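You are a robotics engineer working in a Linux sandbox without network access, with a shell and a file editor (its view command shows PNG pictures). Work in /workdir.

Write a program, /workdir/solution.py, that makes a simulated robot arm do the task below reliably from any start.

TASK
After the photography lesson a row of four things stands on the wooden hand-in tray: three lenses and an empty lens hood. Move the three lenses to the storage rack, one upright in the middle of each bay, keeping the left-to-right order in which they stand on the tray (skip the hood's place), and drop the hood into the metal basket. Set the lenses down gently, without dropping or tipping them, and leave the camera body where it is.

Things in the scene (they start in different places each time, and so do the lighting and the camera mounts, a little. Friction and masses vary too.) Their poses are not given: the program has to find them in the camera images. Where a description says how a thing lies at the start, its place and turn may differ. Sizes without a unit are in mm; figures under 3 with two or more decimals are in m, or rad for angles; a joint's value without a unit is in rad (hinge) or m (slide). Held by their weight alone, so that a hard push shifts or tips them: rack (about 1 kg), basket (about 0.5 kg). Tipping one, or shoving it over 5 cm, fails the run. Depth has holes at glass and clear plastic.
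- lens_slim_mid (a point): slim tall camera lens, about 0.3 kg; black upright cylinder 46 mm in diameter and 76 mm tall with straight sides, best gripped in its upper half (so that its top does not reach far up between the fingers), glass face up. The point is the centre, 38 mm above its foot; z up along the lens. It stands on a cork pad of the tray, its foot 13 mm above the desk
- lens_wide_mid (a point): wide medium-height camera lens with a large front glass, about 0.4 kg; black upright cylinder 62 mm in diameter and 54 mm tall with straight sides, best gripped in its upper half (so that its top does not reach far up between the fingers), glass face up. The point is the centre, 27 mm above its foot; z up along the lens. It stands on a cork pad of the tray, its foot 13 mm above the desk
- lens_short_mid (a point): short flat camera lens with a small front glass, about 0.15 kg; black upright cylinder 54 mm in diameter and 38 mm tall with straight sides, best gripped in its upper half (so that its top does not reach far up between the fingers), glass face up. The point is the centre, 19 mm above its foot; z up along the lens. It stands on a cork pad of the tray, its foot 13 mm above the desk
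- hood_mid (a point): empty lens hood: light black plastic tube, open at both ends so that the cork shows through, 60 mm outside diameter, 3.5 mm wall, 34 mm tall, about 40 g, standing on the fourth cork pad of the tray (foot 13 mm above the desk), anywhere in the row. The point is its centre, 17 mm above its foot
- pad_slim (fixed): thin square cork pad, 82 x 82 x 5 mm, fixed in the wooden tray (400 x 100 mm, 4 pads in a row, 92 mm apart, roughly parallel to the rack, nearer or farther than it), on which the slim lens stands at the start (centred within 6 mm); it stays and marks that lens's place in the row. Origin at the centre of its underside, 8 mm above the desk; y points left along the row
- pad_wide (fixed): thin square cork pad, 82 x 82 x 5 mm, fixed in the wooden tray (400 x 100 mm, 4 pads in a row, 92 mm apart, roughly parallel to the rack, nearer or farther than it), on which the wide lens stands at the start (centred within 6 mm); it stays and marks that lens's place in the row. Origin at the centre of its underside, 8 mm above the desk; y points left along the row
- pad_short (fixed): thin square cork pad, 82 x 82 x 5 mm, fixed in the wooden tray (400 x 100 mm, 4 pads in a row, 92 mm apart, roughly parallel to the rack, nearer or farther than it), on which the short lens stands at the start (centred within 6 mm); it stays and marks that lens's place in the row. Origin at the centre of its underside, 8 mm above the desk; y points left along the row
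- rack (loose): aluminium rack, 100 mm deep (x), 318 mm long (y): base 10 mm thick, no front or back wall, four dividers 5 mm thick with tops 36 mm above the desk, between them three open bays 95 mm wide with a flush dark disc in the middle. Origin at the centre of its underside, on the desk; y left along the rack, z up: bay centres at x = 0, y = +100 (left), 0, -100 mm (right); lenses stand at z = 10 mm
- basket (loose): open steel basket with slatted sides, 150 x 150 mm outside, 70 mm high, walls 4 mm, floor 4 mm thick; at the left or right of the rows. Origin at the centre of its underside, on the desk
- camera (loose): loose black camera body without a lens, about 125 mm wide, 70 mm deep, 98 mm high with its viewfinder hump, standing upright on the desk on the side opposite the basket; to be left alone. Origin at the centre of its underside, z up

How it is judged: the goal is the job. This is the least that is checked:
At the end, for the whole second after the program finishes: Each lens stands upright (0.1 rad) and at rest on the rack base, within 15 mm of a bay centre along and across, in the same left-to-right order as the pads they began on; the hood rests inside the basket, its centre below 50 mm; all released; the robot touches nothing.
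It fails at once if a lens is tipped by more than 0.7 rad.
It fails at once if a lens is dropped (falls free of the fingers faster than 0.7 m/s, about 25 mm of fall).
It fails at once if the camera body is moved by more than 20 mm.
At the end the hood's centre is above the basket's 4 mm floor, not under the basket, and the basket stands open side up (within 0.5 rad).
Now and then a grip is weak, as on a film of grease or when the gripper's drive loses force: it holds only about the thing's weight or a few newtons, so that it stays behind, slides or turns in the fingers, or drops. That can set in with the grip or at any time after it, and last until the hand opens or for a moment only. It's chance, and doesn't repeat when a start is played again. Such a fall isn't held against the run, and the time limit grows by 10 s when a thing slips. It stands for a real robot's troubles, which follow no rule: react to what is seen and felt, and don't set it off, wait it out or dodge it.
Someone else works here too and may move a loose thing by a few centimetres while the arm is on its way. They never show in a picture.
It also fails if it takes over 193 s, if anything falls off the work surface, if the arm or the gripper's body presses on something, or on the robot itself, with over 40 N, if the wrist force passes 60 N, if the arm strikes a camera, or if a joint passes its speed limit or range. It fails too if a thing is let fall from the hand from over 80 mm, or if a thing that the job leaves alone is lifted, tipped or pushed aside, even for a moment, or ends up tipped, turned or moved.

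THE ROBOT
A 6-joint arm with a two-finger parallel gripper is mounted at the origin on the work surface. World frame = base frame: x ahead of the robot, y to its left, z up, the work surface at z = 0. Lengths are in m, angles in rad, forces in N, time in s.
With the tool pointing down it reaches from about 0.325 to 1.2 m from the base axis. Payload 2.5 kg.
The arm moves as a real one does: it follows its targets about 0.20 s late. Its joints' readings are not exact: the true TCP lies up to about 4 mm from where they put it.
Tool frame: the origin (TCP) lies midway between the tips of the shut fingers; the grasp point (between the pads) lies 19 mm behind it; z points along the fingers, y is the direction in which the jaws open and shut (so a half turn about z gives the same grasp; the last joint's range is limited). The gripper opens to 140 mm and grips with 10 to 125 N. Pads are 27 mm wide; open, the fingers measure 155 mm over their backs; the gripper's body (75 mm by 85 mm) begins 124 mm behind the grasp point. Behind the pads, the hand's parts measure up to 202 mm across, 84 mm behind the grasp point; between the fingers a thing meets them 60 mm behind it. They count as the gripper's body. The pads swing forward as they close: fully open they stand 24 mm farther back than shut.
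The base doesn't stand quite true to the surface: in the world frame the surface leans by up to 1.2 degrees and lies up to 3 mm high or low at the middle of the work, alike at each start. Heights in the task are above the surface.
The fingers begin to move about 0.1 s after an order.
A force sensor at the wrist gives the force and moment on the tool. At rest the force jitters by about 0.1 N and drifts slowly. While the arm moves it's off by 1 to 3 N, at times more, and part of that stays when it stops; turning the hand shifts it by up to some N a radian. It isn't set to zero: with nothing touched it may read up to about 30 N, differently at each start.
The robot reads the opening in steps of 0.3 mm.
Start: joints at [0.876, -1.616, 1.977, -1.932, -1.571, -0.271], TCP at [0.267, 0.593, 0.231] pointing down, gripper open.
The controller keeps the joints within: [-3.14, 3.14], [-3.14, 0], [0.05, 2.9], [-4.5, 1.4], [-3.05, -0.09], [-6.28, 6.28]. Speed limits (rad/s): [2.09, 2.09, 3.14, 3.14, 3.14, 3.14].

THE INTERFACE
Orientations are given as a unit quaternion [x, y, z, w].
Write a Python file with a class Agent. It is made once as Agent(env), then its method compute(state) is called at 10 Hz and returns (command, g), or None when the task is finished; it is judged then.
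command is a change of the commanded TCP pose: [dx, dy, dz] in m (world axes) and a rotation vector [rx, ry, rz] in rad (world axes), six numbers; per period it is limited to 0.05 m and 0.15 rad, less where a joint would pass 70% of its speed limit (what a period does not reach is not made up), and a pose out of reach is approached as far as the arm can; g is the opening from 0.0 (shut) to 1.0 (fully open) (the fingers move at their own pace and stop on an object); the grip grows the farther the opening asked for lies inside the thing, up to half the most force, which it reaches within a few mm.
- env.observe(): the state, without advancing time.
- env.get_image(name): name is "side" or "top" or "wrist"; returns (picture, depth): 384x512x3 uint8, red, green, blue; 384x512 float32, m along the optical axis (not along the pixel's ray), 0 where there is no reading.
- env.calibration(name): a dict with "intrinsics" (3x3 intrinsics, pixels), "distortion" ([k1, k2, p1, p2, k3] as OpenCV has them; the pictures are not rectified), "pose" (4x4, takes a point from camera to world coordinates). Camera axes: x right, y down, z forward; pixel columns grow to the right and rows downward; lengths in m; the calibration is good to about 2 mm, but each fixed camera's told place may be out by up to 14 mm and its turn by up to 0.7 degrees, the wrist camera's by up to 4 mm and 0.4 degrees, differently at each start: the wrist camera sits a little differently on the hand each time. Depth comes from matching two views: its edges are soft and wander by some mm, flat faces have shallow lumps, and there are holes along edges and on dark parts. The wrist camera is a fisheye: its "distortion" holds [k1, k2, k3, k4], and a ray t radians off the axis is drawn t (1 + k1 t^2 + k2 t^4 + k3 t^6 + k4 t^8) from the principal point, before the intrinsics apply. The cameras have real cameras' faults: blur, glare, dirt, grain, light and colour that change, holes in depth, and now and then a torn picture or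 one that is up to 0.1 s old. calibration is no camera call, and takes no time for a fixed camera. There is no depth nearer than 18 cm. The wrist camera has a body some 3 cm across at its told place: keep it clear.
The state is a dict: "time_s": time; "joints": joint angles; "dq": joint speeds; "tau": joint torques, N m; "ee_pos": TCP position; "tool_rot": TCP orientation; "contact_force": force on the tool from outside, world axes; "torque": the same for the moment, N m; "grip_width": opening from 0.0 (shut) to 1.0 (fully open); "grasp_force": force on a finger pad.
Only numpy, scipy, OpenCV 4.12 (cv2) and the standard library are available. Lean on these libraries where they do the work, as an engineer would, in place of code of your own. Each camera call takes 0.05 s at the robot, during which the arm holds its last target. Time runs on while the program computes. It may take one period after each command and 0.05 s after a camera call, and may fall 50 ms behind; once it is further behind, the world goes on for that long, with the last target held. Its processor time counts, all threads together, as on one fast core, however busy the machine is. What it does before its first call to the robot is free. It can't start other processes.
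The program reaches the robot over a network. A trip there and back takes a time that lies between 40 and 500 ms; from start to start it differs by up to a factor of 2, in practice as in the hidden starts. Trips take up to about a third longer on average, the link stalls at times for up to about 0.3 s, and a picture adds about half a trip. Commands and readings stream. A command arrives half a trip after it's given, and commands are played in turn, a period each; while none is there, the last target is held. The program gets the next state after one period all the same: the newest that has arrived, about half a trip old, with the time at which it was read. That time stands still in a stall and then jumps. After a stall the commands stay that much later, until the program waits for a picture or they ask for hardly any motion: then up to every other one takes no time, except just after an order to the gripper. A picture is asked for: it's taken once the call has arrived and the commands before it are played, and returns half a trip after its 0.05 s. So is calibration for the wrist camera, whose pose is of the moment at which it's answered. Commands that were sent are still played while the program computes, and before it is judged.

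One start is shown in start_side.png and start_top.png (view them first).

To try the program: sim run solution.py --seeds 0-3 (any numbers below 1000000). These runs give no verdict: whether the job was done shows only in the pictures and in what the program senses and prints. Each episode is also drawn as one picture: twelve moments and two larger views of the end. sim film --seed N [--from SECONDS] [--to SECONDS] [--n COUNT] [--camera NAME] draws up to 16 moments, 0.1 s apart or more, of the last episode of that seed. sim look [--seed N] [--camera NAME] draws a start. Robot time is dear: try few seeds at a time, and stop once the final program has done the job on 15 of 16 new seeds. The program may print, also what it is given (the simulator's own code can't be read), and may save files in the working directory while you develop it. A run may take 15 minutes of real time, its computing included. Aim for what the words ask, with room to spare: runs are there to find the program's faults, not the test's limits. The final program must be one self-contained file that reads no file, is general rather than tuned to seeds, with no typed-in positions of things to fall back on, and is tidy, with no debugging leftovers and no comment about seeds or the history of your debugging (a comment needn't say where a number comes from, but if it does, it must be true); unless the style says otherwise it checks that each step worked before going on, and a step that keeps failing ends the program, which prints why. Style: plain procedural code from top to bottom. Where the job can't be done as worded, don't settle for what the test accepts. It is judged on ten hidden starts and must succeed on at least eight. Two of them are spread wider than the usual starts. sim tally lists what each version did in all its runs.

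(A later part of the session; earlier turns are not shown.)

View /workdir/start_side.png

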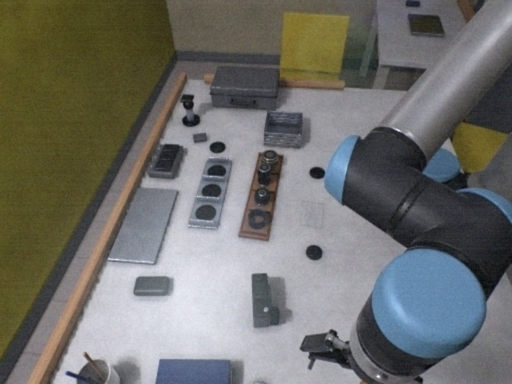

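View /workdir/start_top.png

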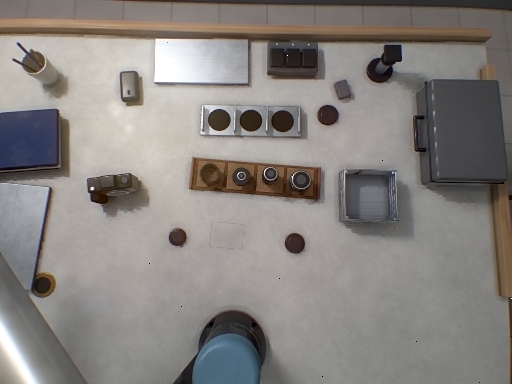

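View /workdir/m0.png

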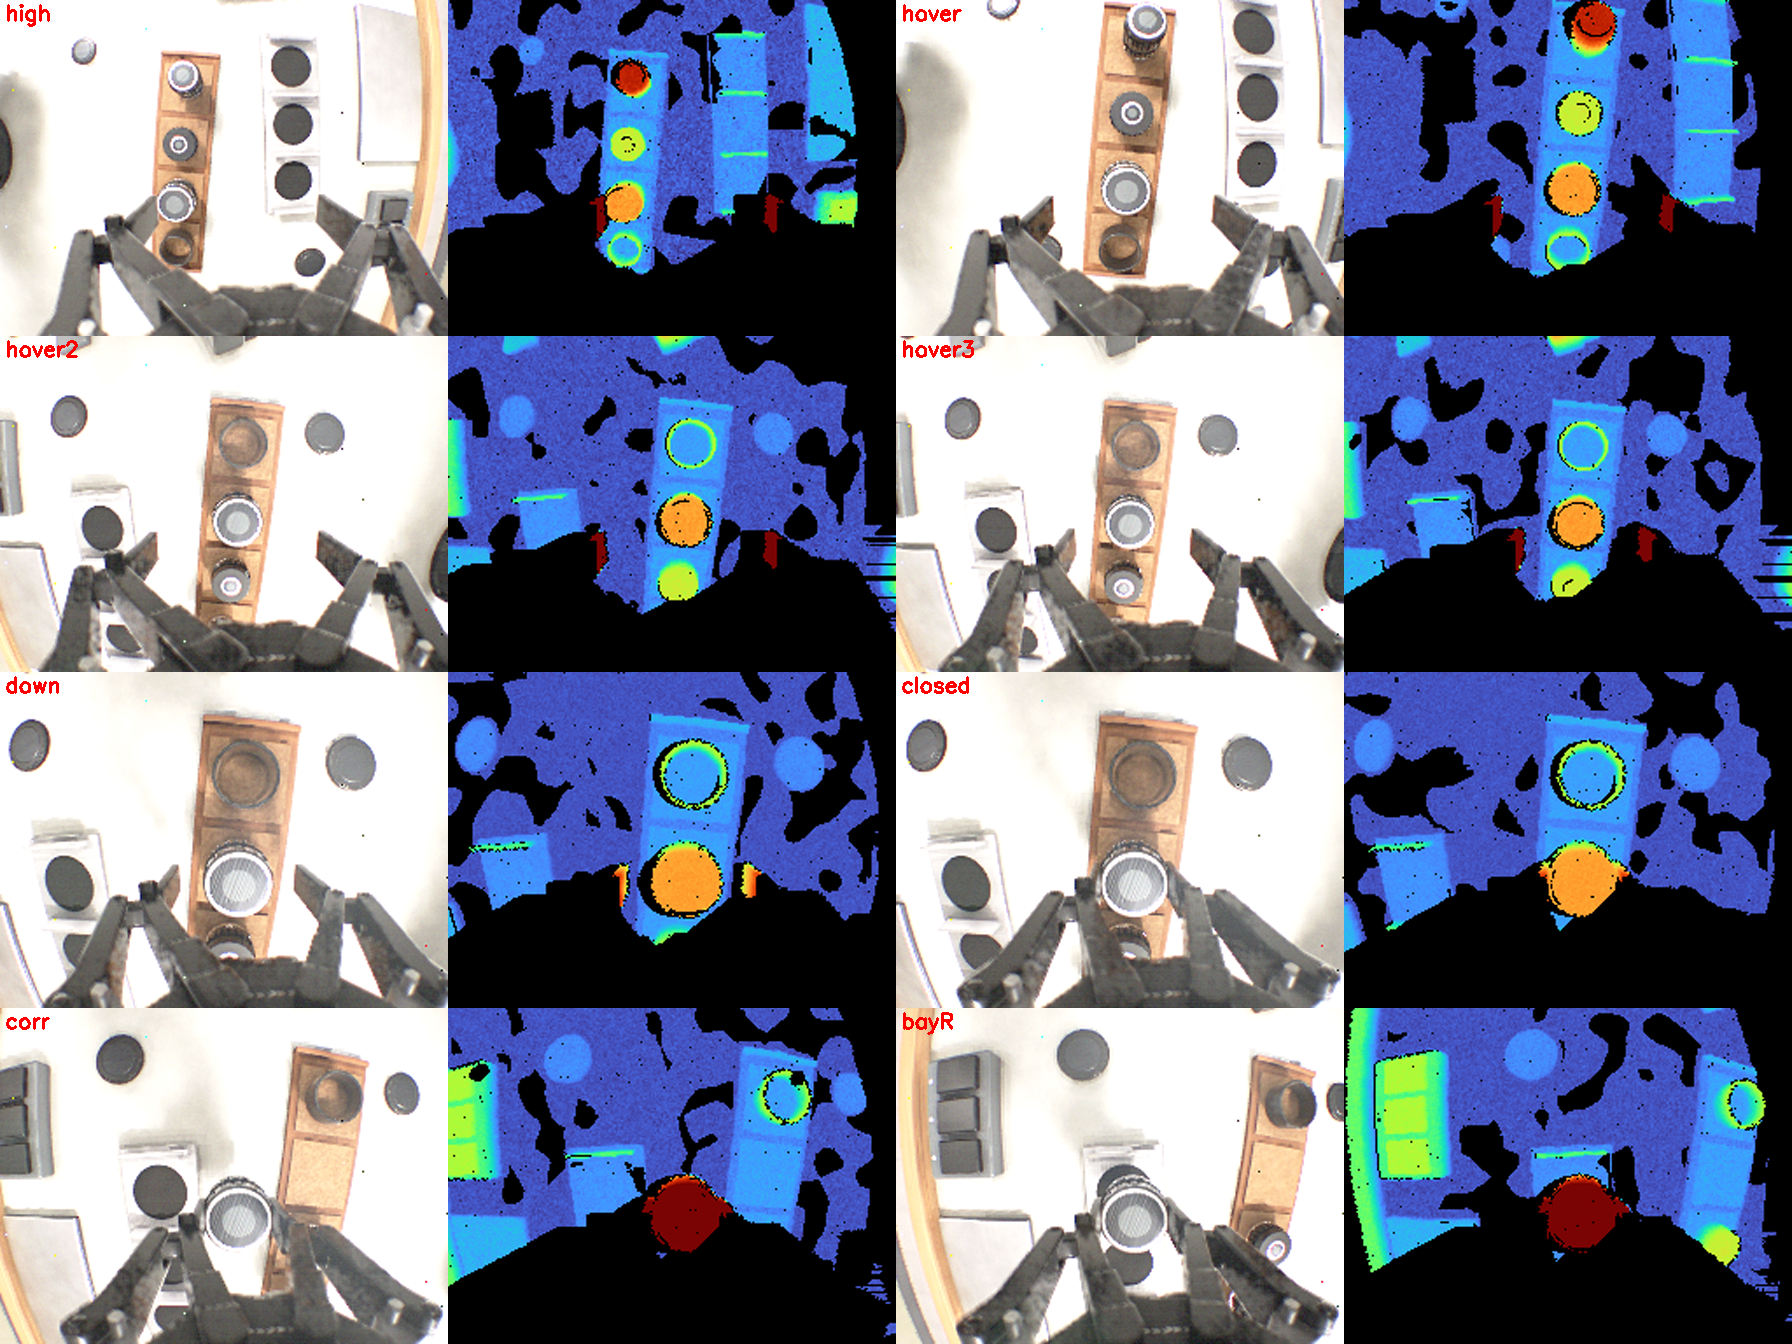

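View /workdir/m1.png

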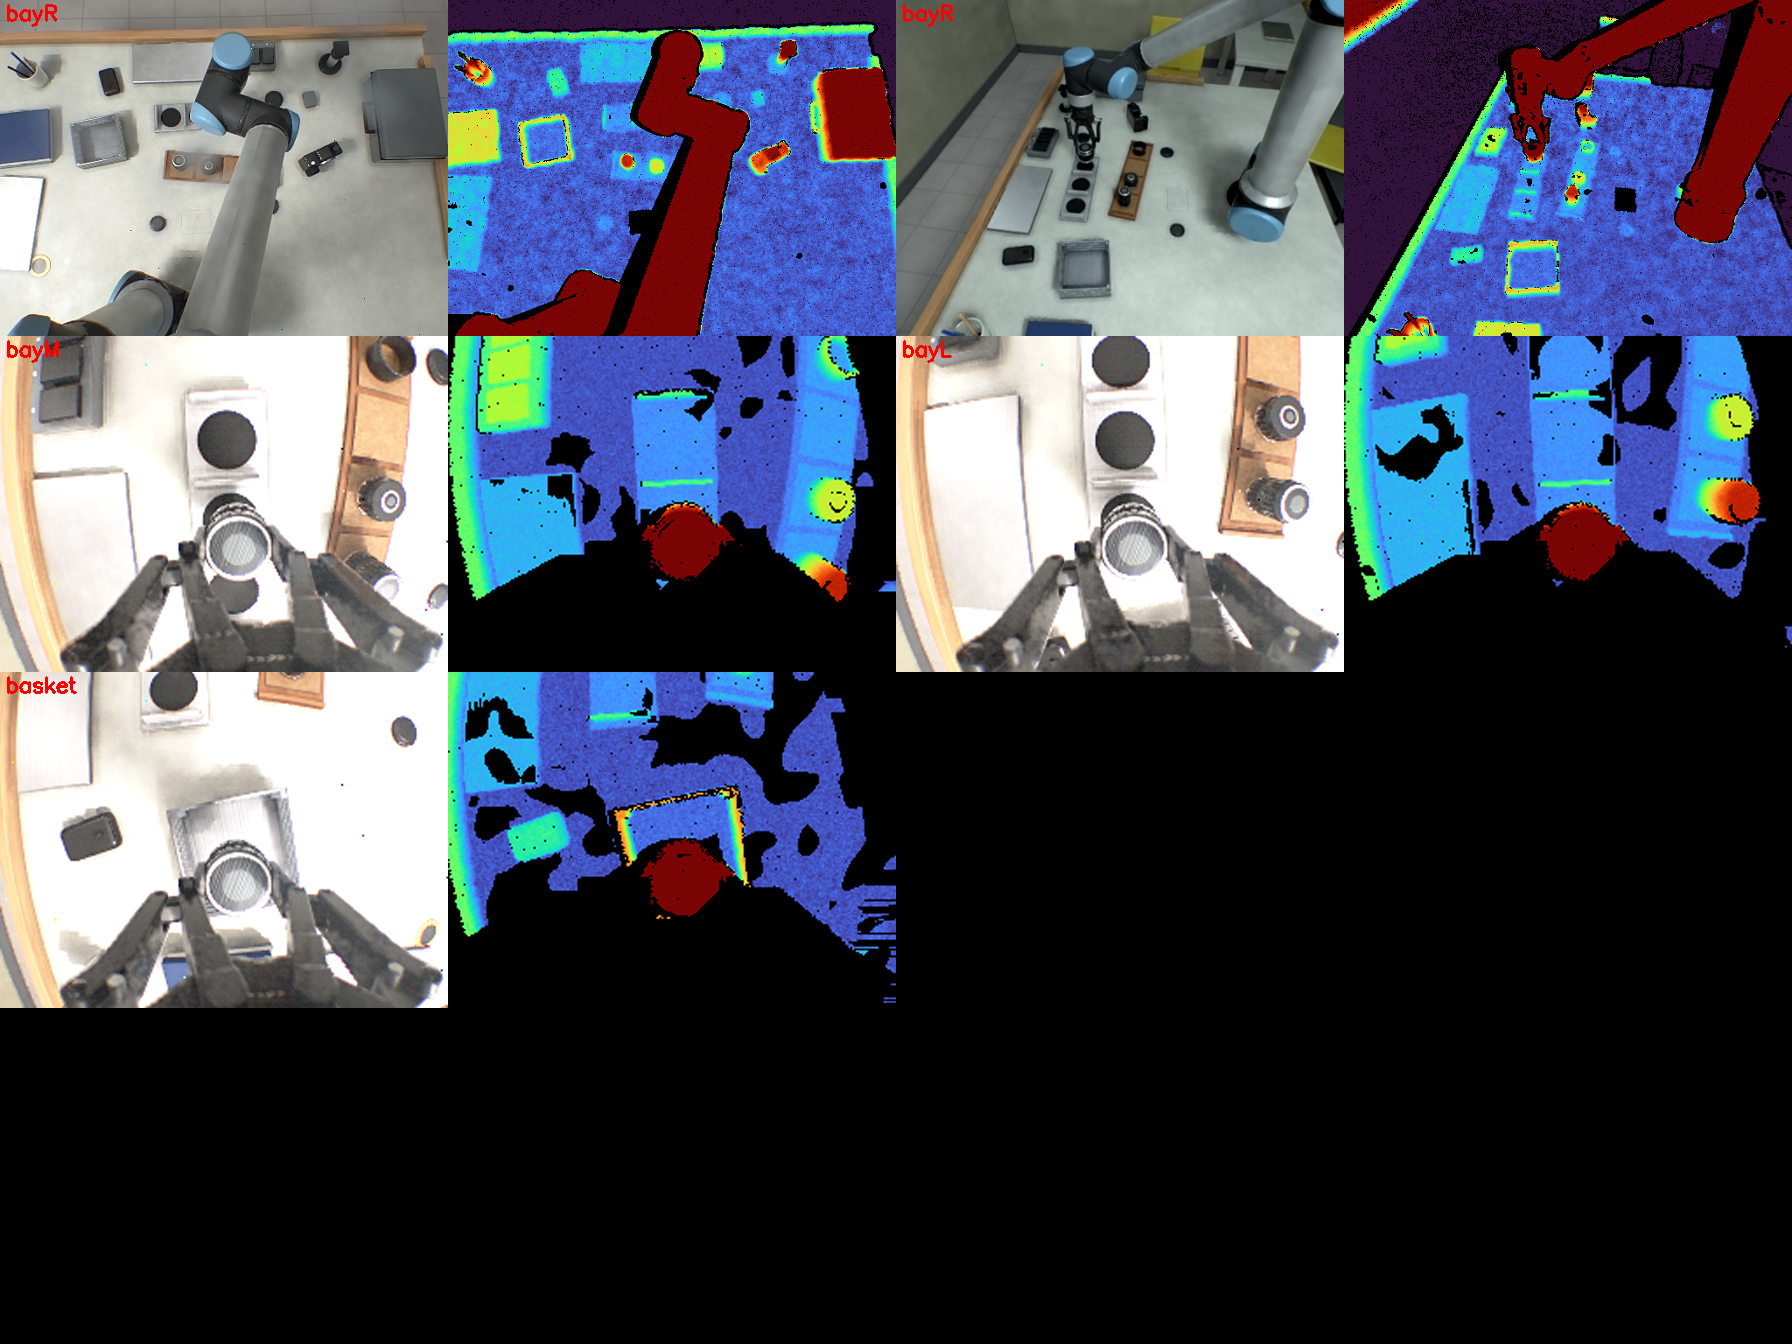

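```bash
cd /workdir; cat > solution.py <<'E'
"""Move three lenses from the tray to the rack, in order, and drop the hood into the basket.

Depth pictures are turned into maps of height above the desk, in which the known shapes are
matched. The top camera gives the layout; the wrist camera guides and checks every step.
Functions that move the robot are generators which yield one command a period.
"""
from types import SimpleNamespace

import cv2
import numpy as np
from scipy.optimize import linear_sum_assignment
from scipy.spatial.transform import Rotation

# Radius, height, and how far below its top the TCP goes to grip it.
SIZES = {
    "slim lens": (0.023, 0.076, 0.032),
    "wide lens": (0.031, 0.054, 0.032),
    "short lens": (0.027, 0.038, 0.027),
    "hood": (0.030, 0.034, 0.025),
}
PAD_OFFSETS = (0.138, 0.046, -0.046, -0.138)
BAY_OFFSETS = (0.1, 0.0, -0.1)
PAD_TOP = 0.013
RACK_BASE = 0.010
DIVIDER_TOP = 0.036
BASKET_FLOOR = 0.004
BASKET_RIM = 0.070

PERIOD = 0.1
FULL_OPENING = 0.14
JAW_ROOM = 0.036          # opening beyond a thing's diameter on the way to and from it
GRIP_FORCE = 20.0         # holds a lens well, yet lets it slide before the wrist is overloaded
BUMP_FORCE = 20.0
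TOUCH_FORCE = 1.5
CREEP_SPEED = 0.001       # contact is stiff and is felt over half a second late
TRAVEL_HEIGHT = 0.125     # of the empty hand's TCP above the desk
CLEARANCE = 0.012         # under a carried thing
ATTEMPTS = 4
CELL = 0.002
GOOD_MATCH = 0.45
UP = np.array([0.0, 0.0, 1.0])


class StepFailed(Exception):
    """A step did not have the effect it should have."""


# ---------------------------------------------------------------- shapes
# A shape maps local (x, y) to layers of (region, lowest height, greatest height).

def outside_box(x, y, half_x, half_y):
    return np.maximum(abs(x) - half_x, abs(y) - half_y)


def to_nearest(x, y, offsets):
    return np.min([np.hypot(x, y - offset) for offset in offsets], axis=0)


def tray_shape(x, y):
    edge, pad = outside_box(x, y, 0.05, 0.2), to_nearest(x, y, PAD_OFFSETS)
    return [((edge < -0.002) & (pad > 0.04), 0.005, 0.022),
            (abs(edge - 0.009) < 0.006, -0.02, 0.005),
            (pad < 0.016, 0.03, 0.1)]


def rack_shape(x, y):
    edge, bay = outside_box(x, y, 0.05, 0.159), to_nearest(x, y, BAY_OFFSETS)
    divider = to_nearest(0, y, (0.15, 0.05, -0.05, -0.15))
    return [((edge < 0) & (divider < 0.003), 0.017, 0.042),
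            ((edge < 0) & (divider > 0.009) & (bay > 0.036), 0.005, 0.017),
            (abs(edge - 0.007) < 0.006, -0.02, 0.005)]


def basket_shape(x, y):
    edge = outside_box(x, y, 0.075, 0.075)
    return [(abs(edge + 0.002) < 0.003, 0.04, 0.08),
            (abs(edge + 0.02) < 0.008, -0.005, 0.025),
            (abs(edge - 0.014) < 0.006, -0.02, 0.04)]


def standing_shape(thing, foot):
    top = foot + thing.height

    def shape(x, y):
        edge = np.hypot(x, y) - thing.radius
        if thing.name == "hood":
            return [(abs(edge + 0.002) < 0.0025, foot + 0.012, top + 0.008),
                    (edge < -0.011, foot - 0.014, foot + 0.012),
                    (abs(edge - 0.008) < 0.003, -0.02, foot + 0.016)]
        return [(edge < 0, top - 0.007, top + 0.007),
                (abs(edge + 0.004) < 0.003, top - 0.01, top + 0.01),
                (abs(edge - 0.005) < 0.003, -0.02, top - 0.01)]
    return shape


# ---------------------------------------------------------------- seeing

def pixel_rays(calibration, fisheye):
    """Each pixel's ray at unit depth; NaN where it is too oblique to be of use."""
    pixels = np.dstack(np.meshgrid(np.arange(512.0), np.arange(384.0))).reshape(-1, 1, 2)
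    undistort = cv2.fisheye.undistortPoints if fisheye else cv2.undistortPoints
    intrinsics = calibration["intrinsics"]
    rays = undistort(pixels, intrinsics, calibration["distortion"]).reshape(-1, 2)
    off_axis = np.linalg.norm(pixels[:, 0] - intrinsics[:2, 2], axis=1) / intrinsics[0, 0]
    rays[off_axis > 1.1] = np.nan
    return np.c_[rays, np.ones(len(rays))]


def fit_plane(points, tolerance, below_penalty=0):
    """The plane z = a x + b y + c that most points lie on, as (a, b, c)."""
    design, z = np.c_[points[:, :2], np.ones(len(points))], points[:, 2]
    picks = np.random.default_rng(0).integers(len(points), size=(200, 3))
    planes = (np.linalg.pinv(design[picks]) @ z[picks][..., None])[..., 0]
    errors = z - planes @ design.T
    votes = (abs(errors) < tolerance).sum(1) - below_penalty * (errors < -2 * tolerance).sum(1)
    plane = planes[votes.argmax()]
    for _ in range(3):
        close = abs(z - design @ plane) < tolerance
        plane = np.linalg.lstsq(design[close], z[close], rcond=None)[0]
    return plane


def make_view(depth, rays, pose):
    """World points of a depth picture, and the plane of the desk among them."""
    depth = depth.ravel()
    valid = (depth > 0) & np.isfinite(rays[:, 0])
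    points = (rays[valid] * depth[valid, None]) @ pose[:3, :3].T + pose[:3, 3]
    low = points[(abs(points[:, 2]) < 0.05) & (points[:, 0] > 0)
                 & (np.linalg.norm(points[:, :2] - pose[:2, 3], axis=1) < 0.6)]
    if len(low) < 500:
        raise StepFailed("the desk is not in the picture")
    one_per_square_cm = np.unique(np.floor(low[:, :2] * 100) @ [1000, 1], return_index=True)[1]
    return SimpleNamespace(points=points, desk=fit_plane(low[one_per_square_cm], 0.003, 2))


def look_from_top(robot):
    calibration = robot.env.calibration("top")
    depths = np.array([robot.env.get_image("top")[1] for _ in range(3)])
    depth = np.ma.median(np.ma.masked_equal(depths, 0), axis=0).filled(0)
    pose = calibration["pose"].copy()
    pose[:2, 3] += robot.top_shift
    return make_view(depth, pixel_rays(calibration, False), pose)


def tool_pose(state):
    pose = np.eye(4)
    pose[:3, :3] = Rotation.from_quat(state["tool_rot"]).as_matrix()
    pose[:3, 3] = state["ee_pos"]
    return pose


def look(robot):
    """A wrist view; the arm must be at rest."""
    depth = robot.env.get_image("wrist")[1]
    robot.state = robot.env.observe()
    view = make_view(depth, robot.rays, tool_pose(robot.state) @ robot.mount)
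    robot.desk = view.desk
    return view


def above(desk, xy, height):
    return np.r_[xy[:2], desk @ [xy[0], xy[1], 1] + height]


def height_of(desk, points):
    return points[..., 2] - points[..., :2] @ desk[:2] - desk[2]


def height_map(view, centre, half):
    """Greatest height in each cell of a square of 2 half + 1 cells; NaN where nothing is seen."""
    cells = np.rint((view.points[:, :2] - centre) / CELL).astype(int) + half
    heights = height_of(view.desk, view.points)
    keep = ((cells >= 0) & (cells <= 2 * half)).all(1) & (heights < 0.12)
    grid = np.full((2 * half + 1, 2 * half + 1), -1, np.float32)
    np.maximum.at(grid, tuple(cells[keep].T), heights[keep].astype(np.float32))
    seen = (grid > -1).astype(np.float32)
    total, count = (cv2.boxFilter(a, -1, (3, 3), normalize=False) for a in (grid * seen, seen))
    return np.where(seen > 0, grid, total / np.where(count > 0.5, count, np.nan))


def match(view, shape, size, centre, reach, yaws=(0.0,)):
    """Best place, within reach of centre, for a shape that fits in a circle of radius size.

    Cells at the right height count for a place, others against it; the score is at most 1.
    """
    half, steps = round(size / CELL), round(reach / CELL)
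    grid = height_map(view, centre, half + steps)
    x, y = np.mgrid[-half:half + 1, -half:half + 1] * CELL
    best = SimpleNamespace(score=-np.inf)
    for yaw in yaws:
        layers = shape(x * np.cos(yaw) + y * np.sin(yaw), y * np.cos(yaw) - x * np.sin(yaw))
        scores = 0
        for region, low, high in layers:
            votes = 2 * ((grid > low) & (grid < high)).astype(np.float32) - np.isfinite(grid)
            weights = (region / region.sum() / len(layers)).astype(np.float32)
            scores = scores + cv2.matchTemplate(votes, weights, cv2.TM_CCORR)
        if scores.max() > best.score:
            peak = np.array(np.unravel_index(scores.argmax(), scores.shape))
            best = SimpleNamespace(score=scores.max(), xy=centre + (peak - steps) * CELL, yaw=yaw)
    return best


def spot(frame, x, y):
    """World xy of a point given in the frame of the tray or the rack."""
    return frame.xy + Rotation.from_euler("z", frame.yaw).apply([x, y, 0])[:2]


def fit_face(points, guess, radius):
    """Centre and normal of a lens's top face near the guess, or None if it isn't there."""
    centre = guess
    for _ in range(3):
        distance = np.linalg.norm(points[:, :2] - centre[:2], axis=1)
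        inner = points[(distance < 0.85 * radius) & (abs(points[:, 2] - centre[2]) < 0.025)]
        if len(inner) < 40:
            return None
        plane = fit_plane(inner, 0.002)
        near = points[distance < radius + 0.005]
        face = near[abs(height_of(plane, near)) < 0.003]
        outline = cv2.moments(cv2.convexHull(np.float32(face[:, :2] / radius)))
        if outline["m00"] < 0.5 * np.pi:
            return None
        centre = above(plane, np.array([outline["m10"], outline["m01"]]) * radius / outline["m00"], 0)
    normal = np.r_[-plane[:2], 1] if np.linalg.norm(plane[:2]) > 0.07 else UP
    return centre, normal / np.linalg.norm(normal)


def find_standing(view, thing, reach):
    """Update the centre of the thing's top and its axis; tell whether it was found."""
    for foot in (PAD_TOP - 0.001, 0.001, 0.02):
        found = match(view, standing_shape(thing, foot), 0.045, thing.top[:2], reach)
        if found.score < GOOD_MATCH:
            continue
        top = above(view.desk, found.xy, foot + thing.height)
        face = (top, UP) if thing.name == "hood" else fit_face(view.points, top, thing.radius)
        if face is not None:
            thing.top, thing.axis = face
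            return True
    return False


def sight(robot, thing, reach):
    """Find a thing with the wrist camera, near where it was; return the view that showed it."""
    for _ in range(2):
        view = look(robot)
        if find_standing(view, thing, reach):
            return view
    raise StepFailed(f"the {thing.name} is not where it was")


def track(view, frame, shape, size):
    """Update the place of the rack or the basket; tell whether it was found."""
    rough = match(view, shape, size, frame.xy, 0.07, frame.yaw + np.linspace(-0.3, 0.3, 11))
    fine = match(view, shape, size, rough.xy, 0.01, rough.yaw + np.linspace(-0.045, 0.045, 7))
    if fine.score < 0.2:
        return False
    frame.xy, frame.yaw = fine.xy, fine.yaw
    return True


def read_layout(view):
    """Find rack, basket and the row of things anywhere in front of the robot."""
    def search(name, shape, size, turn):
        rough = match(view, shape, size, np.array([0.6, 0.0]), 0.6, np.arange(-turn, turn, 0.07))
        fine = match(view, shape, size, rough.xy, 0.02, rough.yaw + np.linspace(-0.06, 0.06, 7))
        if fine.score < 0.25:
            raise StepFailed(f"the {name} is not to be seen")
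        return fine

    tray = search("tray", tray_shape, 0.226, 0.7)
    rack = search("rack", rack_shape, 0.186, 0.7)
    basket = search("basket", basket_shape, 0.136, np.pi / 4)
    things = [SimpleNamespace(name=name, radius=radius, height=height, grip_depth=depth, axis=UP)
              for name, (radius, height, depth) in SIZES.items()]
    found = [[match(view, standing_shape(thing, PAD_TOP), 0.045, spot(tray, 0, offset), 0.03)
              for thing in things] for offset in PAD_OFFSETS]
    pads, kinds = linear_sum_assignment([[f.score for f in row] for row in found], maximize=True)
    bays = iter(BAY_OFFSETS)
    for pad, kind in zip(pads, kinds):
        thing = things[kind]
        if thing.name != "hood" and found[pad][kind].score < 0.25:
            raise StepFailed(f"the {thing.name} is not to be seen on the tray")
        thing.top = above(view.desk, found[pad][kind].xy, PAD_TOP + thing.height)
        thing.bay = None if thing.name == "hood" else next(bays)
    return SimpleNamespace(rack=rack, basket=basket, things=[things[kind] for kind in kinds])


# ---------------------------------------------------------------- moving

def pointing_down(yaw):
    """Tool down with the jaws opening along yaw; at yaw 0 the wrist camera is on the left."""
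    return Rotation.from_euler("xz", [np.pi, yaw + np.pi / 2])


def leaning(axis):
    """The least rotation that takes the vertical to axis."""
    return Rotation.align_vectors([axis], [UP])[0]


def pause(periods):
    for _ in range(periods):
        yield np.zeros(6)


def settle(robot):
    """Wait for the arm to come to rest at its target."""
    for _ in range(30):
        yield from pause(1)
        error = np.linalg.norm(robot.state["ee_pos"] - robot.position)
        twist = (Rotation.from_quat(robot.state["tool_rot"]) * robot.rotation.inv()).magnitude()
        if error < 0.0015 and twist < 0.01 and abs(robot.state["dq"]).max() < 0.008:
            return
    robot.position = robot.state["ee_pos"].copy()
    robot.rotation = Rotation.from_quat(robot.state["tool_rot"])
    raise StepFailed("the arm did not reach its target")


def glide(robot, position, yaw=None, lean=None, speed=0.25):
    """Command a straight, smooth move. lean tilts the hand away from pointing down."""
    start = np.r_[robot.position, robot.yaw, robot.lean.as_rotvec()]
    change = np.r_[position, robot.yaw if yaw is None else yaw,
                   (robot.lean if lean is None else lean).as_rotvec()] - start
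    distance = np.linalg.norm(change[:3])
    duration = max(distance / speed + np.linalg.norm(change[3:]) / 1.1, 3 * np.sqrt(distance), 0.2)
    for phase in np.linspace(0, 1, int(np.ceil(duration / PERIOD)) + 1)[1:]:
        goal = start + change * phase ** 2 * (3 - 2 * phase)
        robot.yaw, robot.lean = goal[3], Rotation.from_rotvec(goal[4:])
        rotation = robot.lean * pointing_down(robot.yaw)
        command = np.r_[goal[:3] - robot.position, (rotation * robot.rotation.inv()).as_rotvec()]
        robot.position, robot.rotation = goal[:3], rotation
        yield command


def move(robot, position, yaw=None, lean=None, speed=0.25):
    yield from glide(robot, position, yaw, lean, speed)
    yield from pause(3)
    yield from settle(robot)


def guarded(robot, motion):
    """Play a motion, but back off if the hand bumps into something."""
    force = robot.state["contact_force"].copy()
    for command in motion:
        yield command
        if np.linalg.norm(robot.state["contact_force"] - force) > BUMP_FORCE:
            yield from move(robot, robot.state["ee_pos"] + 0.004 * UP)
            raise StepFailed("the hand bumped into something")


def rise(robot):
    """Back the empty hand out along its fingers to travel height."""
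    climb = TRAVEL_HEIGHT - height_of(robot.desk, robot.position)
    if climb > 0.005:
        direction = robot.lean.apply(UP)
        yield from move(robot, robot.position + direction * climb / direction[2])


def hover(robot, xy, yaw):
    yield from rise(robot)
    yield from move(robot, above(robot.desk, xy, TRAVEL_HEIGHT), yaw, Rotation.identity())


def open_to(robot, opening):
    """Move the jaws without a jerk."""
    for robot.opening in np.linspace(robot.opening, opening, 5)[1:]:
        yield from pause(1)


def wait_for_jaws(robot):
    """Wait until the readings are late enough to show the effect of the last order."""
    until = robot.state["time_s"] + 0.8
    while robot.state["time_s"] < until:
        yield from pause(1)


def touch_down(robot, travel):
    """Creep down until the load is felt to stand, then ease off; tell whether it was felt."""
    forces = [robot.state["contact_force"][2]]
    step = -CREEP_SPEED * PERIOD * UP
    for _ in range(round(travel / CREEP_SPEED / PERIOD)):
        robot.position = robot.position + step
        yield np.r_[step, 0, 0, 0]
        if robot.state["contact_force"][2] - np.median(forces[-20:]) > TOUCH_FORCE:
            yield from glide(robot, robot.position - 6 * step)
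            return True
        forces.append(robot.state["contact_force"][2])
    return False


# ---------------------------------------------------------------- steps of the job

def survey(robot):
    for _ in range(ATTEMPTS):
        try:
            view = look_from_top(robot)
            robot.desk = view.desk
            return read_layout(view)
        except StepFailed as failure:
            print(f"Survey: {failure}.")
    raise StepFailed("the layout could not be read")


def calibrate(robot, scene):
    """Correct both cameras by sighting one lens twice, half a turn of the hand apart."""
    lens = next(thing for thing in scene.things if thing.bay is not None)
    from_top = lens.top.copy()
    yield from hover(robot, lens.top, scene.rack.yaw)
    sight(robot, lens, 0.08)
    for thing in scene.things:
        if thing is not lens:
            thing.top = thing.top + lens.top - from_top
    robot.top_shift = (lens.top - from_top)[:2]
    scene.rack.xy = scene.rack.xy + robot.top_shift
    scene.basket.xy = scene.basket.xy + robot.top_shift
    for turn in (np.pi, 0, np.pi):
        first = lens.top.copy()
        yield from hover(robot, lens.top, scene.rack.yaw + turn)
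        sight(robot, lens, 0.08)
        error = np.r_[(lens.top - first)[:2] / 2, 0]
        if np.linalg.norm(error) < 0.008:
            robot.mount[:3, 3] -= robot.rotation.inv().apply(error)
            lens.top = lens.top - error
            return
    raise StepFailed("the wrist camera's views do not agree")


def route(scene, thing):
    """Waypoints to the thing's goal, and the height its foot must keep on the way."""
    start = thing.top[:2]
    if thing.bay is None:
        waypoints, highest = [scene.basket.xy], BASKET_RIM
    else:
        mouths = [spot(scene.rack, side * (0.055 + thing.radius), thing.bay) for side in (-1, 1)]
        bay = spot(scene.rack, 0, thing.bay)
        mouth = min(mouths, key=lambda xy: np.linalg.norm(xy - start))
        waypoints = [mouth, bay] if np.linalg.norm(bay - start) > 0.09 else [bay]
        highest = DIVIDER_TOP
    path = np.concatenate([np.linspace(a, b, 40) for a, b in zip([start] + waypoints, waypoints)])
    passed = [PAD_TOP + other.height for other in scene.things if other is not thing and
              np.linalg.norm(path - other.top[:2], axis=1).min() < thing.radius + other.radius + 0.018]
    return SimpleNamespace(waypoints=waypoints, height=max([highest] + passed) + CLEARANCE,
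                           things_passed=len(passed))


def working_yaw(robot, scene, thing):
    """Jaws across the row; at an end bay, the wrist camera towards the middle of the rack."""
    camera_on_right = thing.bay > 0 if thing.bay else robot.yaw - scene.rack.yaw > np.pi / 2
    return scene.rack.yaw + np.pi * camera_on_right


def free_yaw(view, thing, preferred):
    """The jaw direction nearest the preferred one that leaves room for both fingers."""
    heights = height_of(view.desk, view.points)
    tips = max(height_of(view.desk, thing.top) - thing.grip_depth, 0.024)
    offsets = view.points[(heights > tips) & (heights < 0.11), :2] - thing.top[:2]
    counts = []
    turns = sorted(np.linspace(-1.5, 1.5, 21), key=abs)
    for turn in turns:
        cos, sin = np.cos(preferred + turn), np.sin(preferred + turn)
        along, across = abs(offsets @ [cos, sin]) - thing.radius, abs(offsets @ [-sin, cos])
        in_the_way = (along > 0.01) & (along < JAW_ROOM / 2 + 0.016) & (across < 0.02)
        counts.append(max(in_the_way.sum(), 5))
    if min(counts) > 30:
        raise StepFailed(f"there is no room for the fingers around the {thing.name}")
    return preferred + turns[np.argmin(counts)]


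def grip(robot, thing):
    """Close gently until the pads press hard enough."""
    yield from open_to(robot, 2 * thing.radius + 0.006)
    for squeeze in (0.002, 0.003, 0.005):
        yield from open_to(robot, 2 * thing.radius - squeeze)
        yield from wait_for_jaws(robot)
        if robot.state["grasp_force"] > 0.75 * GRIP_FORCE:
            return
    raise StepFailed(f"the fingers got no firm grip on the {thing.name}")


def let_go(robot, thing):
    yield from open_to(robot, 2 * thing.radius + 0.004)
    yield from open_to(robot, 2 * thing.radius + JAW_ROOM / 2)
    yield from rise(robot)
    robot.opening = 2 * thing.radius + JAW_ROOM


def reach_for(robot, scene, thing):
    """Bring the open fingers around the thing, following it if it is moved meanwhile."""
    robot.opening = 2 * thing.radius + JAW_ROOM
    yaw = working_yaw(robot, scene, thing)
    for _ in range(ATTEMPTS):
        yield from hover(robot, thing.top, yaw)
        view = sight(robot, thing, 0.07)
        if np.linalg.norm(thing.top[:2] - robot.position[:2]) > 0.015:
            continue
        aim = thing.top.copy()
        yield from move(robot, aim + 0.012 * thing.axis, free_yaw(view, thing, yaw), leaning(thing.axis))
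        sight(robot, thing, 0.07)
        if np.linalg.norm(thing.top - aim) > 0.006:
            continue
        aim = thing.top.copy()
        yield from guarded(robot, move(robot, aim - thing.grip_depth * thing.axis, speed=0.06))
        sight(robot, thing, 0.07)
        if np.linalg.norm(thing.top - aim) < 0.005:
            return
    raise StepFailed(f"the {thing.name} does not stay in one place")


def check_load(robot, thing):
    """Look at the thing in the hand; return the view without it."""
    view = look(robot)
    tcp = robot.state["ee_pos"]
    if thing.bay is None:
        held = robot.state["grasp_force"] > 1
        face = (tcp + thing.grip_depth * UP, UP) if held else None
    else:
        face = fit_face(view.points, tcp + 0.6 * thing.grip_depth * UP, thing.radius)
    if face is None:
        raise StepFailed(f"the {thing.name} slipped out of the fingers")
    thing.top, thing.axis = face
    view.points = view.points[np.linalg.norm(view.points[:, :2] - tcp[:2], axis=1) > thing.radius + 0.008]
    return view


def foot_of(thing):
    return thing.top - thing.height * thing.axis


def bring_foot(robot, thing, goal, yaw, speed):
    """Move the held thing, as last seen, to stand upright with its foot at goal."""
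    turn = Rotation.from_euler("z", yaw - robot.yaw)
    righting = leaning(thing.axis).inv()
    position = goal + (turn * righting).apply(robot.position - foot_of(thing))
    lean = turn * righting * robot.lean * turn.inv()
    thing.top, thing.axis = goal + thing.height * UP, UP
    yield from glide(robot, position, yaw, lean, speed)


def carry(robot, thing, waypoints, height, yaw, speed):
    """Take the held thing's foot through waypoints at a height above the desk, and look again."""
    def motion():
        for xy in waypoints:
            yield from bring_foot(robot, thing, above(robot.desk, xy, height), yaw, speed)
        yield from pause(3)
        yield from settle(robot)

    for command in guarded(robot, motion()):
        yield command
        if robot.state["grasp_force"] < 0.05:
            thing.top = robot.state["ee_pos"].copy()
            yield from settle(robot)
            raise StepFailed(f"the {thing.name} slipped out of the fingers")
    return check_load(robot, thing)


def nearest_yaw(robot, yaw, symmetry):
    return yaw + symmetry * round((robot.yaw - yaw) / symmetry)


def carry_over(robot, thing, view, frame, shape, size, offset, height, symmetry):
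    """Centre the held thing over its goal, following the rack or basket if it has been moved."""
    for _ in range(ATTEMPTS):
        if not track(view, frame, shape, size):
            view = check_load(robot, thing)
        elif np.linalg.norm(spot(frame, 0, offset) - foot_of(thing)[:2]) < 0.008:
            return
        else:
            yaw = nearest_yaw(robot, frame.yaw, symmetry)
            view = yield from carry(robot, thing, [spot(frame, 0, offset)], height, yaw, 0.1)
    raise StepFailed(f"the place for the {thing.name} could not be made out")


def deliver(robot, scene, thing):
    """Lift the gripped thing, carry it over and lower it to where it can be let go."""
    way = route(scene, thing)
    yield from carry(robot, thing, [foot_of(thing)], way.height, robot.yaw, 0.06)
    if thing.bay is None:
        basket = scene.basket
        yaw = nearest_yaw(robot, basket.yaw, np.pi / 2)
        view = yield from carry(robot, thing, way.waypoints, way.height, yaw, 0.16)
        yield from carry_over(robot, thing, view, basket, basket_shape, 0.136, 0, way.height, np.pi / 2)
        yield from carry(robot, thing, [basket.xy], BASKET_FLOOR + 0.018, robot.yaw, 0.06)
        return
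    rack = scene.rack
    view = yield from carry(robot, thing, way.waypoints, way.height, nearest_yaw(robot, rack.yaw, np.pi), 0.12)
    yield from carry_over(robot, thing, view, rack, rack_shape, 0.186, thing.bay, way.height, np.pi)
    yield from carry(robot, thing, [spot(rack, 0, thing.bay)], RACK_BASE + 0.003, robot.yaw, 0.035)
    gap = height_of(robot.desk, foot_of(thing)) - RACK_BASE
    if not (yield from touch_down(robot, gap + 0.004)):
        check_load(robot, thing)
        if height_of(robot.desk, foot_of(thing)) > RACK_BASE + 0.003:
            raise StepFailed(f"the {thing.name} did not come down on the rack")


def check_stored(robot, scene, thing):
    """With the empty hand above the thing, make sure that it is where it belongs."""
    view = sight(robot, thing, 0.07)
    if thing.bay is None:
        track(view, scene.basket, basket_shape, 0.136)
        goal, level, allowed = scene.basket.xy, BASKET_FLOOR, 0.06
    else:
        track(view, scene.rack, rack_shape, 0.186)
        goal, level, allowed = spot(scene.rack, 0, thing.bay), RACK_BASE, 0.008
    error = np.linalg.norm(foot_of(thing)[:2] - goal)
    if error > allowed or thing.axis[2] < np.cos(0.1) or height_of(view.desk, foot_of(thing)) > level + 0.01:
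        raise StepFailed(f"the {thing.name} does not stand properly in its place")
    print(f"The {thing.name} is in place, {1000 * error:.1f} mm from the middle.")


def recover(robot, scene, thing):
    """After a failed step, free the hand and find the thing again."""
    yield from let_go(robot, thing)
    yield from hover(robot, thing.top, robot.yaw)
    sight(robot, thing, 0.12)


def store(robot, scene, thing):
    for _ in range(ATTEMPTS):
        try:
            yield from reach_for(robot, scene, thing)
            yield from grip(robot, thing)
            yield from deliver(robot, scene, thing)
            yield from let_go(robot, thing)
            check_stored(robot, scene, thing)
            return
        except StepFailed as failure:
            print(f"At {robot.state['time_s']:.1f} s: {failure}.")
        yield from recover(robot, scene, thing)
    raise StepFailed(f"the {thing.name} could not be stored in {ATTEMPTS} attempts")


def job(robot):
    try:
        calibration = robot.env.calibration("wrist")
        robot.rays = pixel_rays(calibration, True)
        robot.mount = np.linalg.inv(tool_pose(robot.state)) @ calibration["pose"]
        scene = survey(robot)
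        yield from calibrate(robot, scene)
        waiting = list(scene.things)
        while waiting:
            thing = min(waiting, key=lambda candidate: route(scene, candidate).things_passed)
            yield from store(robot, scene, thing)
            waiting = [other for other in waiting if other is not thing]
        print("Done.")
    except StepFailed as failure:
        print(f"Stopped: {failure}.")


class Agent:
    def __init__(self, env):
        state = env.observe()
        rotation = Rotation.from_quat(state["tool_rot"])
        jaws = rotation.apply([0, 1, 0])
        self.robot = SimpleNamespace(
            env=env, state=state, position=state["ee_pos"].copy(), rotation=rotation,
            yaw=np.arctan2(jaws[1], jaws[0]), lean=Rotation.identity(), opening=FULL_OPENING,
            top_shift=np.zeros(2))
        self.commands = job(self.robot)

    def compute(self, state):
        self.robot.state = state
        command = next(self.commands, None)
        return None if command is None else (command, self.robot.opening / FULL_OPENING)
E
cat > off1.py <<'E'
import pickle,glob,time,solution as S,numpy as np
for f in sorted(glob.glob('data/s_*.pkl')):
    d=pickle.load(open(f,'rb'));c=d['top_cal'];t=time.process_time()
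    dep=np.ma.median(np.ma.masked_equal([x[1] for x in d['top']],0),axis=0).filled(0)
    v=S.make_view(dep,S.pixel_rays(c,False),c['pose']);sc=S.read_layout(v);print(v.desk,sc,time.process_time()-t)
log,ims=pickle.load(open('data/probe.pkl','rb'))
import copy
for tag,n,im,dep,c,s in ims:
    if n!='wrist':continue
    v=S.make_view(dep,S.pixel_rays(c,True),c['pose']);print(tag,v.desk)
    for th in copy.deepcopy(sc.things):
        m=S.match(v,S.standing_shape(th,.012),.045,th.top[:2],.07)
        print('   ',th.name,round(m.score,2),m.xy.round(4),S.find_standing(v,th,.07),th.top.round(4),th.axis.round(2),round(S.height_of(v.desk,th.top)-th.height,4))
    for fr,sh,sz in((sc.rack,S.rack_shape,.186),(sc.basket,S.basket_shape,.136)):
        print('   ',S.match(v,sh,sz,fr.xy,.07,fr.yaw+np.linspace(-.15,.15,21)))
    print('   held',S.fit_face(v.points,s['ee_pos']+[0,0,.02],.031),s['ee_pos'])
E
python3 off1.py
```

```text
[-0.02103     0.01270699  0.00129282] namespace(rack=namespace(score=np.float32(0.75688076), xy=array([0.412, 0.136]), yaw=np.float64(-0.01999999999999933)), basket=namespace(score=np.float32(0.86752367), xy=array([0.506, 0.42 ]), yaw=np.float64(0.004601836602552409)), things=[namespace(name='wide lens', radius=0.031, height=0.054, grip_depth=0.032, axis=array([0., 0., 1.]), top=array([0.58559676, 0.20544148, 0.05858827]), bay=0.1), namespace(name='slim lens', radius=0.023, height=0.076, grip_depth=0.032, axis=array([0., 0., 1.]), top=array([0.59786559, 0.11981383, 0.07924218]), bay=0.0), namespace(name='hood', radius=0.03, height=0.034, grip_depth=0.025, axis=array([0., 0., 1.]), top=array([0.60613441, 0.02018617, 0.03580232]), bay=None), namespace(name='short lens', radius=0.027, height=0.038, grip_depth=0.027, axis=array([0., 0., 1.]), top=array([ 0.61240324, -0.06344148,  0.03860783]), bay=-0.1)]) 5.007852327
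[-0.02029183  0.00447773  0.01093031] namespace(rack=namespace(score=np.float32(0.6754818), xy=array([0.666, 0.032]), yaw=np.float64(0.040000000000000674)), basket=namespace(score=np.float32(0.8902011), xy=array([0.576, 0.374]), yaw=np.float64(0.1746018366025526)), things=[namespace(name='slim lens', radius=0.023, height=0.076, grip_depth=0.032, axis=array([0., 0., 1.]), top=array([0.49314941, 0.10116594, 0.0903764 ]), bay=0.1), namespace(name='short lens', radius=0.027, height=0.038, grip_depth=0.027, axis=array([0., 0., 1.]), top=array([ 4.75049802e-01, -2.78019494e-04,  5.22894330e-02]), bay=0.0), namespace(name='wide lens', radius=0.031, height=0.054, grip_depth=0.032, axis=array([0., 0., 1.]), top=array([ 0.4669502 , -0.09172198,  0.06804433]), bay=-0.1), namespace(name='hood', radius=0.03, height=0.034, grip_depth=0.025, axis=array([0., 0., 1.]), top=array([ 0.46085059, -0.18516594,  0.04774968]), bay=None)]) 4.516361877
high [-0.0247205  -0.00098589  0.01504124]
    slim lens 0.73 [0.4811 0.0892] True [0.4827 0.0874 0.0931] [0. 0. 1.] 0.0141
    short lens 0.91 [ 0.467  -0.0063] True [ 0.4691 -0.0065  0.0541] [0. 0. 1.] 0.0126
    wide lens 0.77 [ 0.461  -0.0977] True [ 0.4634 -0.0977  0.0719] [0. 0. 1.] 0.0142
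    hood 0.83 [ 0.4529 -0.1932] True [ 0.4529 -0.1932  0.05  ] [0. 0. 1.] 0.012
    namespace(score=np.float32(0.6455783), xy=array([0.658, 0.026]), yaw=np.float64(0.040000000000000674))
    namespace(score=np.float32(0.44324198), xy=array([0.562, 0.368]), yaw=np.float64(0.2046018366025526))
   held None [ 0.5500077  -0.04997777  0.20002015]
hover [-0.0256079  -0.00189012  0.01469808]
    slim lens 0.85 [0.4831 0.0912] True [0.482  0.0889 0.092 ] [0. 0. 1.] 0.0138
    short lens 0.94 [ 0.469  -0.0063] True [ 0.4677 -0.0067  0.054 ] [0. 0. 1.] 0.0132
    wide lens 0.82 [ 0.461  -0.0997] True [ 0.4612 -0.0974  0.0713] [0. 0. 1.] 0.0143
    hood 0.8 [ 0.4529 -0.1932] True [ 0.4529 -0.1932  0.0495] [0. 0. 1.] 0.012
    namespace(score=np.float32(0.6655113), xy=array([0.658, 0.026]), yaw=np.float64(0.040000000000000674))
    namespace(score=np.float32(0.17137538), xy=array([0.542, 0.304]), yaw=np.float64(0.3246018366025526))
   held None [ 0.46600629 -0.09197947  0.12001743]
hover2 [-0.01098387 -0.00306763  0.00787217]
    slim lens 0.1 [0.4631 0.0432] False [0.4931 0.1012 0.0904] [0. 0. 1.] 0.0122
    short lens 0.82 [ 4.69e-01 -3.00e-04] True [ 0.4692 -0.0027  0.0544] [0. 0. 1.] 0.0137
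    wide lens 0.82 [ 0.461  -0.0917] True [ 0.462  -0.0925  0.0712] [0. 0. 1.] 0.0141
    hood 0.96 [ 0.4549 -0.1832] True [ 0.4549 -0.1832  0.0494] [0. 0. 1.] 0.012
    namespace(score=np.float32(0.23384649), xy=array([0.656, 0.032]), yaw=np.float64(0.07000000000000067))
    namespace(score=np.float32(0.0), xy=array([0.506, 0.304]), yaw=np.float64(0.024601836602552607))
   held None [ 0.46599947 -0.091994    0.12000624]
hover3 [-0.01118663 -0.00283052  0.00800872]
    slim lens 0.09 [0.4731 0.0352] False [0.4931 0.1012 0.0904] [0. 0. 1.] 0.0122
    short lens 0.62 [ 4.69e-01 -3.00e-04] True [ 0.4715 -0.0078  0.0541] [0. 0. 1.] 0.0134
    wide lens 0.78 [ 0.461  -0.0917] True [ 0.4625 -0.0942  0.0713] [0. 0. 1.] 0.0142
    hood 0.96 [ 0.4549 -0.1852] True [ 0.4549 -0.1852  0.0494] [0. 0. 1.] 0.012
    namespace(score=np.float32(0.21238872), xy=array([0.662, 0.034]), yaw=np.float64(0.040000000000000674))
    namespace(score=np.float32(0.0), xy=array([0.506, 0.304]), yaw=np.float64(0.024601836602552607))
   held None [ 0.46162061 -0.09490288  0.12001804]
down [-0.01142437 -0.00311732  0.00765573]
    slim lens 0.0 [0.5131 0.0632] False [0.4931 0.1012 0.0904] [0. 0. 1.] 0.0127
    short lens 0.1 [0.467  0.0037] False [ 4.75e-01 -3.00e-04  5.23e-02] [0. 0. 1.] 0.0121
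    wide lens 0.83 [ 0.461  -0.0917] True [ 0.4619 -0.0924  0.0708] [0. 0. 1.] 0.0141
    hood 0.95 [ 0.4549 -0.1852] True [ 0.4549 -0.1852  0.049 ] [0. 0. 1.] 0.012
    namespace(score=np.float32(0.20609719), xy=array([0.66 , 0.034]), yaw=np.float64(0.040000000000000674))
    namespace(score=np.float32(0.0), xy=array([0.506, 0.304]), yaw=np.float64(0.024601836602552607))
   held (array([ 0.46194822, -0.09240944,  0.0707716 ]), array([0., 0., 1.])) [ 0.46160174 -0.09489019  0.03621867]
closed [-0.01125267 -0.00280159  0.00751077]
    slim lens 0.0 [0.4231 0.0312] False [0.4931 0.1012 0.0904] [0. 0. 1.] 0.0127
    short lens 0.09 [ 0.543  -0.0503] False [ 4.75e-01 -3.00e-04  5.23e-02] [0. 0. 1.] 0.0121
    wide lens 0.76 [ 0.463  -0.0937] True [ 0.4636 -0.0942  0.0707] [0. 0. 1.] 0.0141
    hood 0.94 [ 0.4549 -0.1852] True [ 0.4549 -0.1852  0.0489] [0. 0. 1.] 0.012
    namespace(score=np.float32(0.23671122), xy=array([0.658, 0.034]), yaw=np.float64(0.07000000000000067))
    namespace(score=np.float32(0.0), xy=array([0.506, 0.304]), yaw=np.float64(0.024601836602552607))
   held (array([ 0.4635555 , -0.09424709,  0.07070425]), array([0., 0., 1.])) [ 0.46214247 -0.09523155  0.03676704]
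corr [-0.01024771 -0.00238623  0.00652084]
    slim lens 0.01 [0.5631 0.0312] False [0.4931 0.1012 0.0904] [0. 0. 1.] 0.0132
    short lens 0.1 [0.451  0.0017] False [ 4.75e-01 -3.00e-04  5.23e-02] [0. 0. 1.] 0.0126
    wide lens 0.05 [ 0.523  -0.0217] False [ 0.467  -0.0917  0.068 ] [0. 0. 1.] 0.0121
    hood 0.79 [ 0.4549 -0.1832] True [ 0.4549 -0.1832  0.0483] [0. 0. 1.] 0.012
    namespace(score=np.float32(0.22262348), xy=array([0.658, 0.032]), yaw=np.float64(0.07000000000000067))
    namespace(score=np.float32(0.0), xy=array([0.506, 0.304]), yaw=np.float64(0.024601836602552607))
   held (array([ 0.57084582, -0.06880357,  0.11481147]), array([0., 0., 1.])) [ 0.56974312 -0.0698698   0.08097449]
bayR [-0.01016362 -0.00286302  0.0053818 ]
    slim lens 0.06 [0.4911 0.0312] False [0.4931 0.1012 0.0904] [0. 0. 1.] 0.0143
    short lens 0.61 [ 4.69e-01 -3.00e-04] True [ 0.4687 -0.0041  0.0522] [0. 0. 1.] 0.0136
    wide lens -0.03 [ 0.397  -0.1617] False [ 0.467  -0.0917  0.068 ] [0. 0. 1.] 0.0131
    hood 0.71 [ 0.4529 -0.1852] True [ 0.4529 -0.1852  0.0473] [0. 0. 1.] 0.012
    namespace(score=np.float32(0.16710205), xy=array([0.656, 0.034]), yaw=np.float64(0.07000000000000067))
    namespace(score=np.float32(0.0), xy=array([0.506, 0.304]), yaw=np.float64(0.024601836602552607))
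   held (array([ 0.65909406, -0.06871438,  0.11479301]), array([0., 0., 1.])) [ 0.65773561 -0.06987212  0.08094513]
bayM [-0.00932555 -0.00184347  0.00539792]
    slim lens 0.52 [0.4851 0.0972] True [0.4824 0.0907 0.0907] [0. 0. 1.] 0.014
    short lens 0.84 [0.469  0.0017] True [4.703e-01 3.000e-04 5.230e-02] [0. 0. 1.] 0.0133
    wide lens -0.04 [ 0.397  -0.1617] False [ 0.467  -0.0917  0.068 ] [0. 0. 1.] 0.0128
    hood 0.55 [ 0.4529 -0.1852] True [ 0.4529 -0.1852  0.0475] [0. 0. 1.] 0.012
    namespace(score=np.float32(0.4003415), xy=array([0.658, 0.034]), yaw=np.float64(0.05500000000000066))
    namespace(score=np.float32(0.0), xy=array([0.506, 0.304]), yaw=np.float64(0.024601836602552607))
   held (array([0.6567614 , 0.03094872, 0.11480719]), array([0., 0., 1.])) [0.65572451 0.03007601 0.08095744]
bayL [-0.00880092 -0.00208284  0.00526211]
    slim lens 0.78 [0.4831 0.0952] True [0.485  0.0959 0.0908] [0. 0. 1.] 0.014
    short lens 0.83 [ 4.69e-01 -3.00e-04] True [0.4718 0.0015 0.0524] [0. 0. 1.] 0.0133
    wide lens 0.08 [ 0.537  -0.1437] False [ 0.467  -0.0917  0.068 ] [0. 0. 1.] 0.0127
    hood 0.37 [ 0.4949 -0.1472] False [ 0.4609 -0.1852  0.0477] [0. 0. 1.] 0.0122
    namespace(score=np.float32(0.5374148), xy=array([0.66 , 0.034]), yaw=np.float64(0.040000000000000674))
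    namespace(score=np.float32(0.030625245), xy=array([0.522, 0.304]), yaw=np.float64(0.024601836602552607))
   held (array([0.65503562, 0.13080373, 0.1147582 ]), array([0., 0., 1.])) [0.65370887 0.13003212 0.08093781]
basket [-0.00786257 -0.00027086  0.00611981]
    slim lens 0.82 [0.4851 0.0992] True [0.4852 0.0994 0.0918] [0. 0. 1.] 0.0135
    short lens 0.52 [0.471  0.0017] True [0.4744 0.0094 0.0528] [0. 0. 1.] 0.0124
    wide lens 0.17 [ 0.459  -0.0337] False [ 0.467  -0.0917  0.068 ] [0. 0. 1.] 0.0116
    hood 0.0 [ 0.5229 -0.1952] False [ 0.4609 -0.1852  0.0477] [0. 0. 1.] 0.0112
    namespace(score=np.float32(0.56155664), xy=array([0.662, 0.036]), yaw=np.float64(0.05500000000000066))
    namespace(score=np.float32(0.42697626), xy=array([0.564, 0.372]), yaw=np.float64(0.2046018366025526))
   held (array([0.57241357, 0.37083234, 0.169742  ]), array([0., 0., 1.])) [0.57073277 0.3699387  0.13591199]
```

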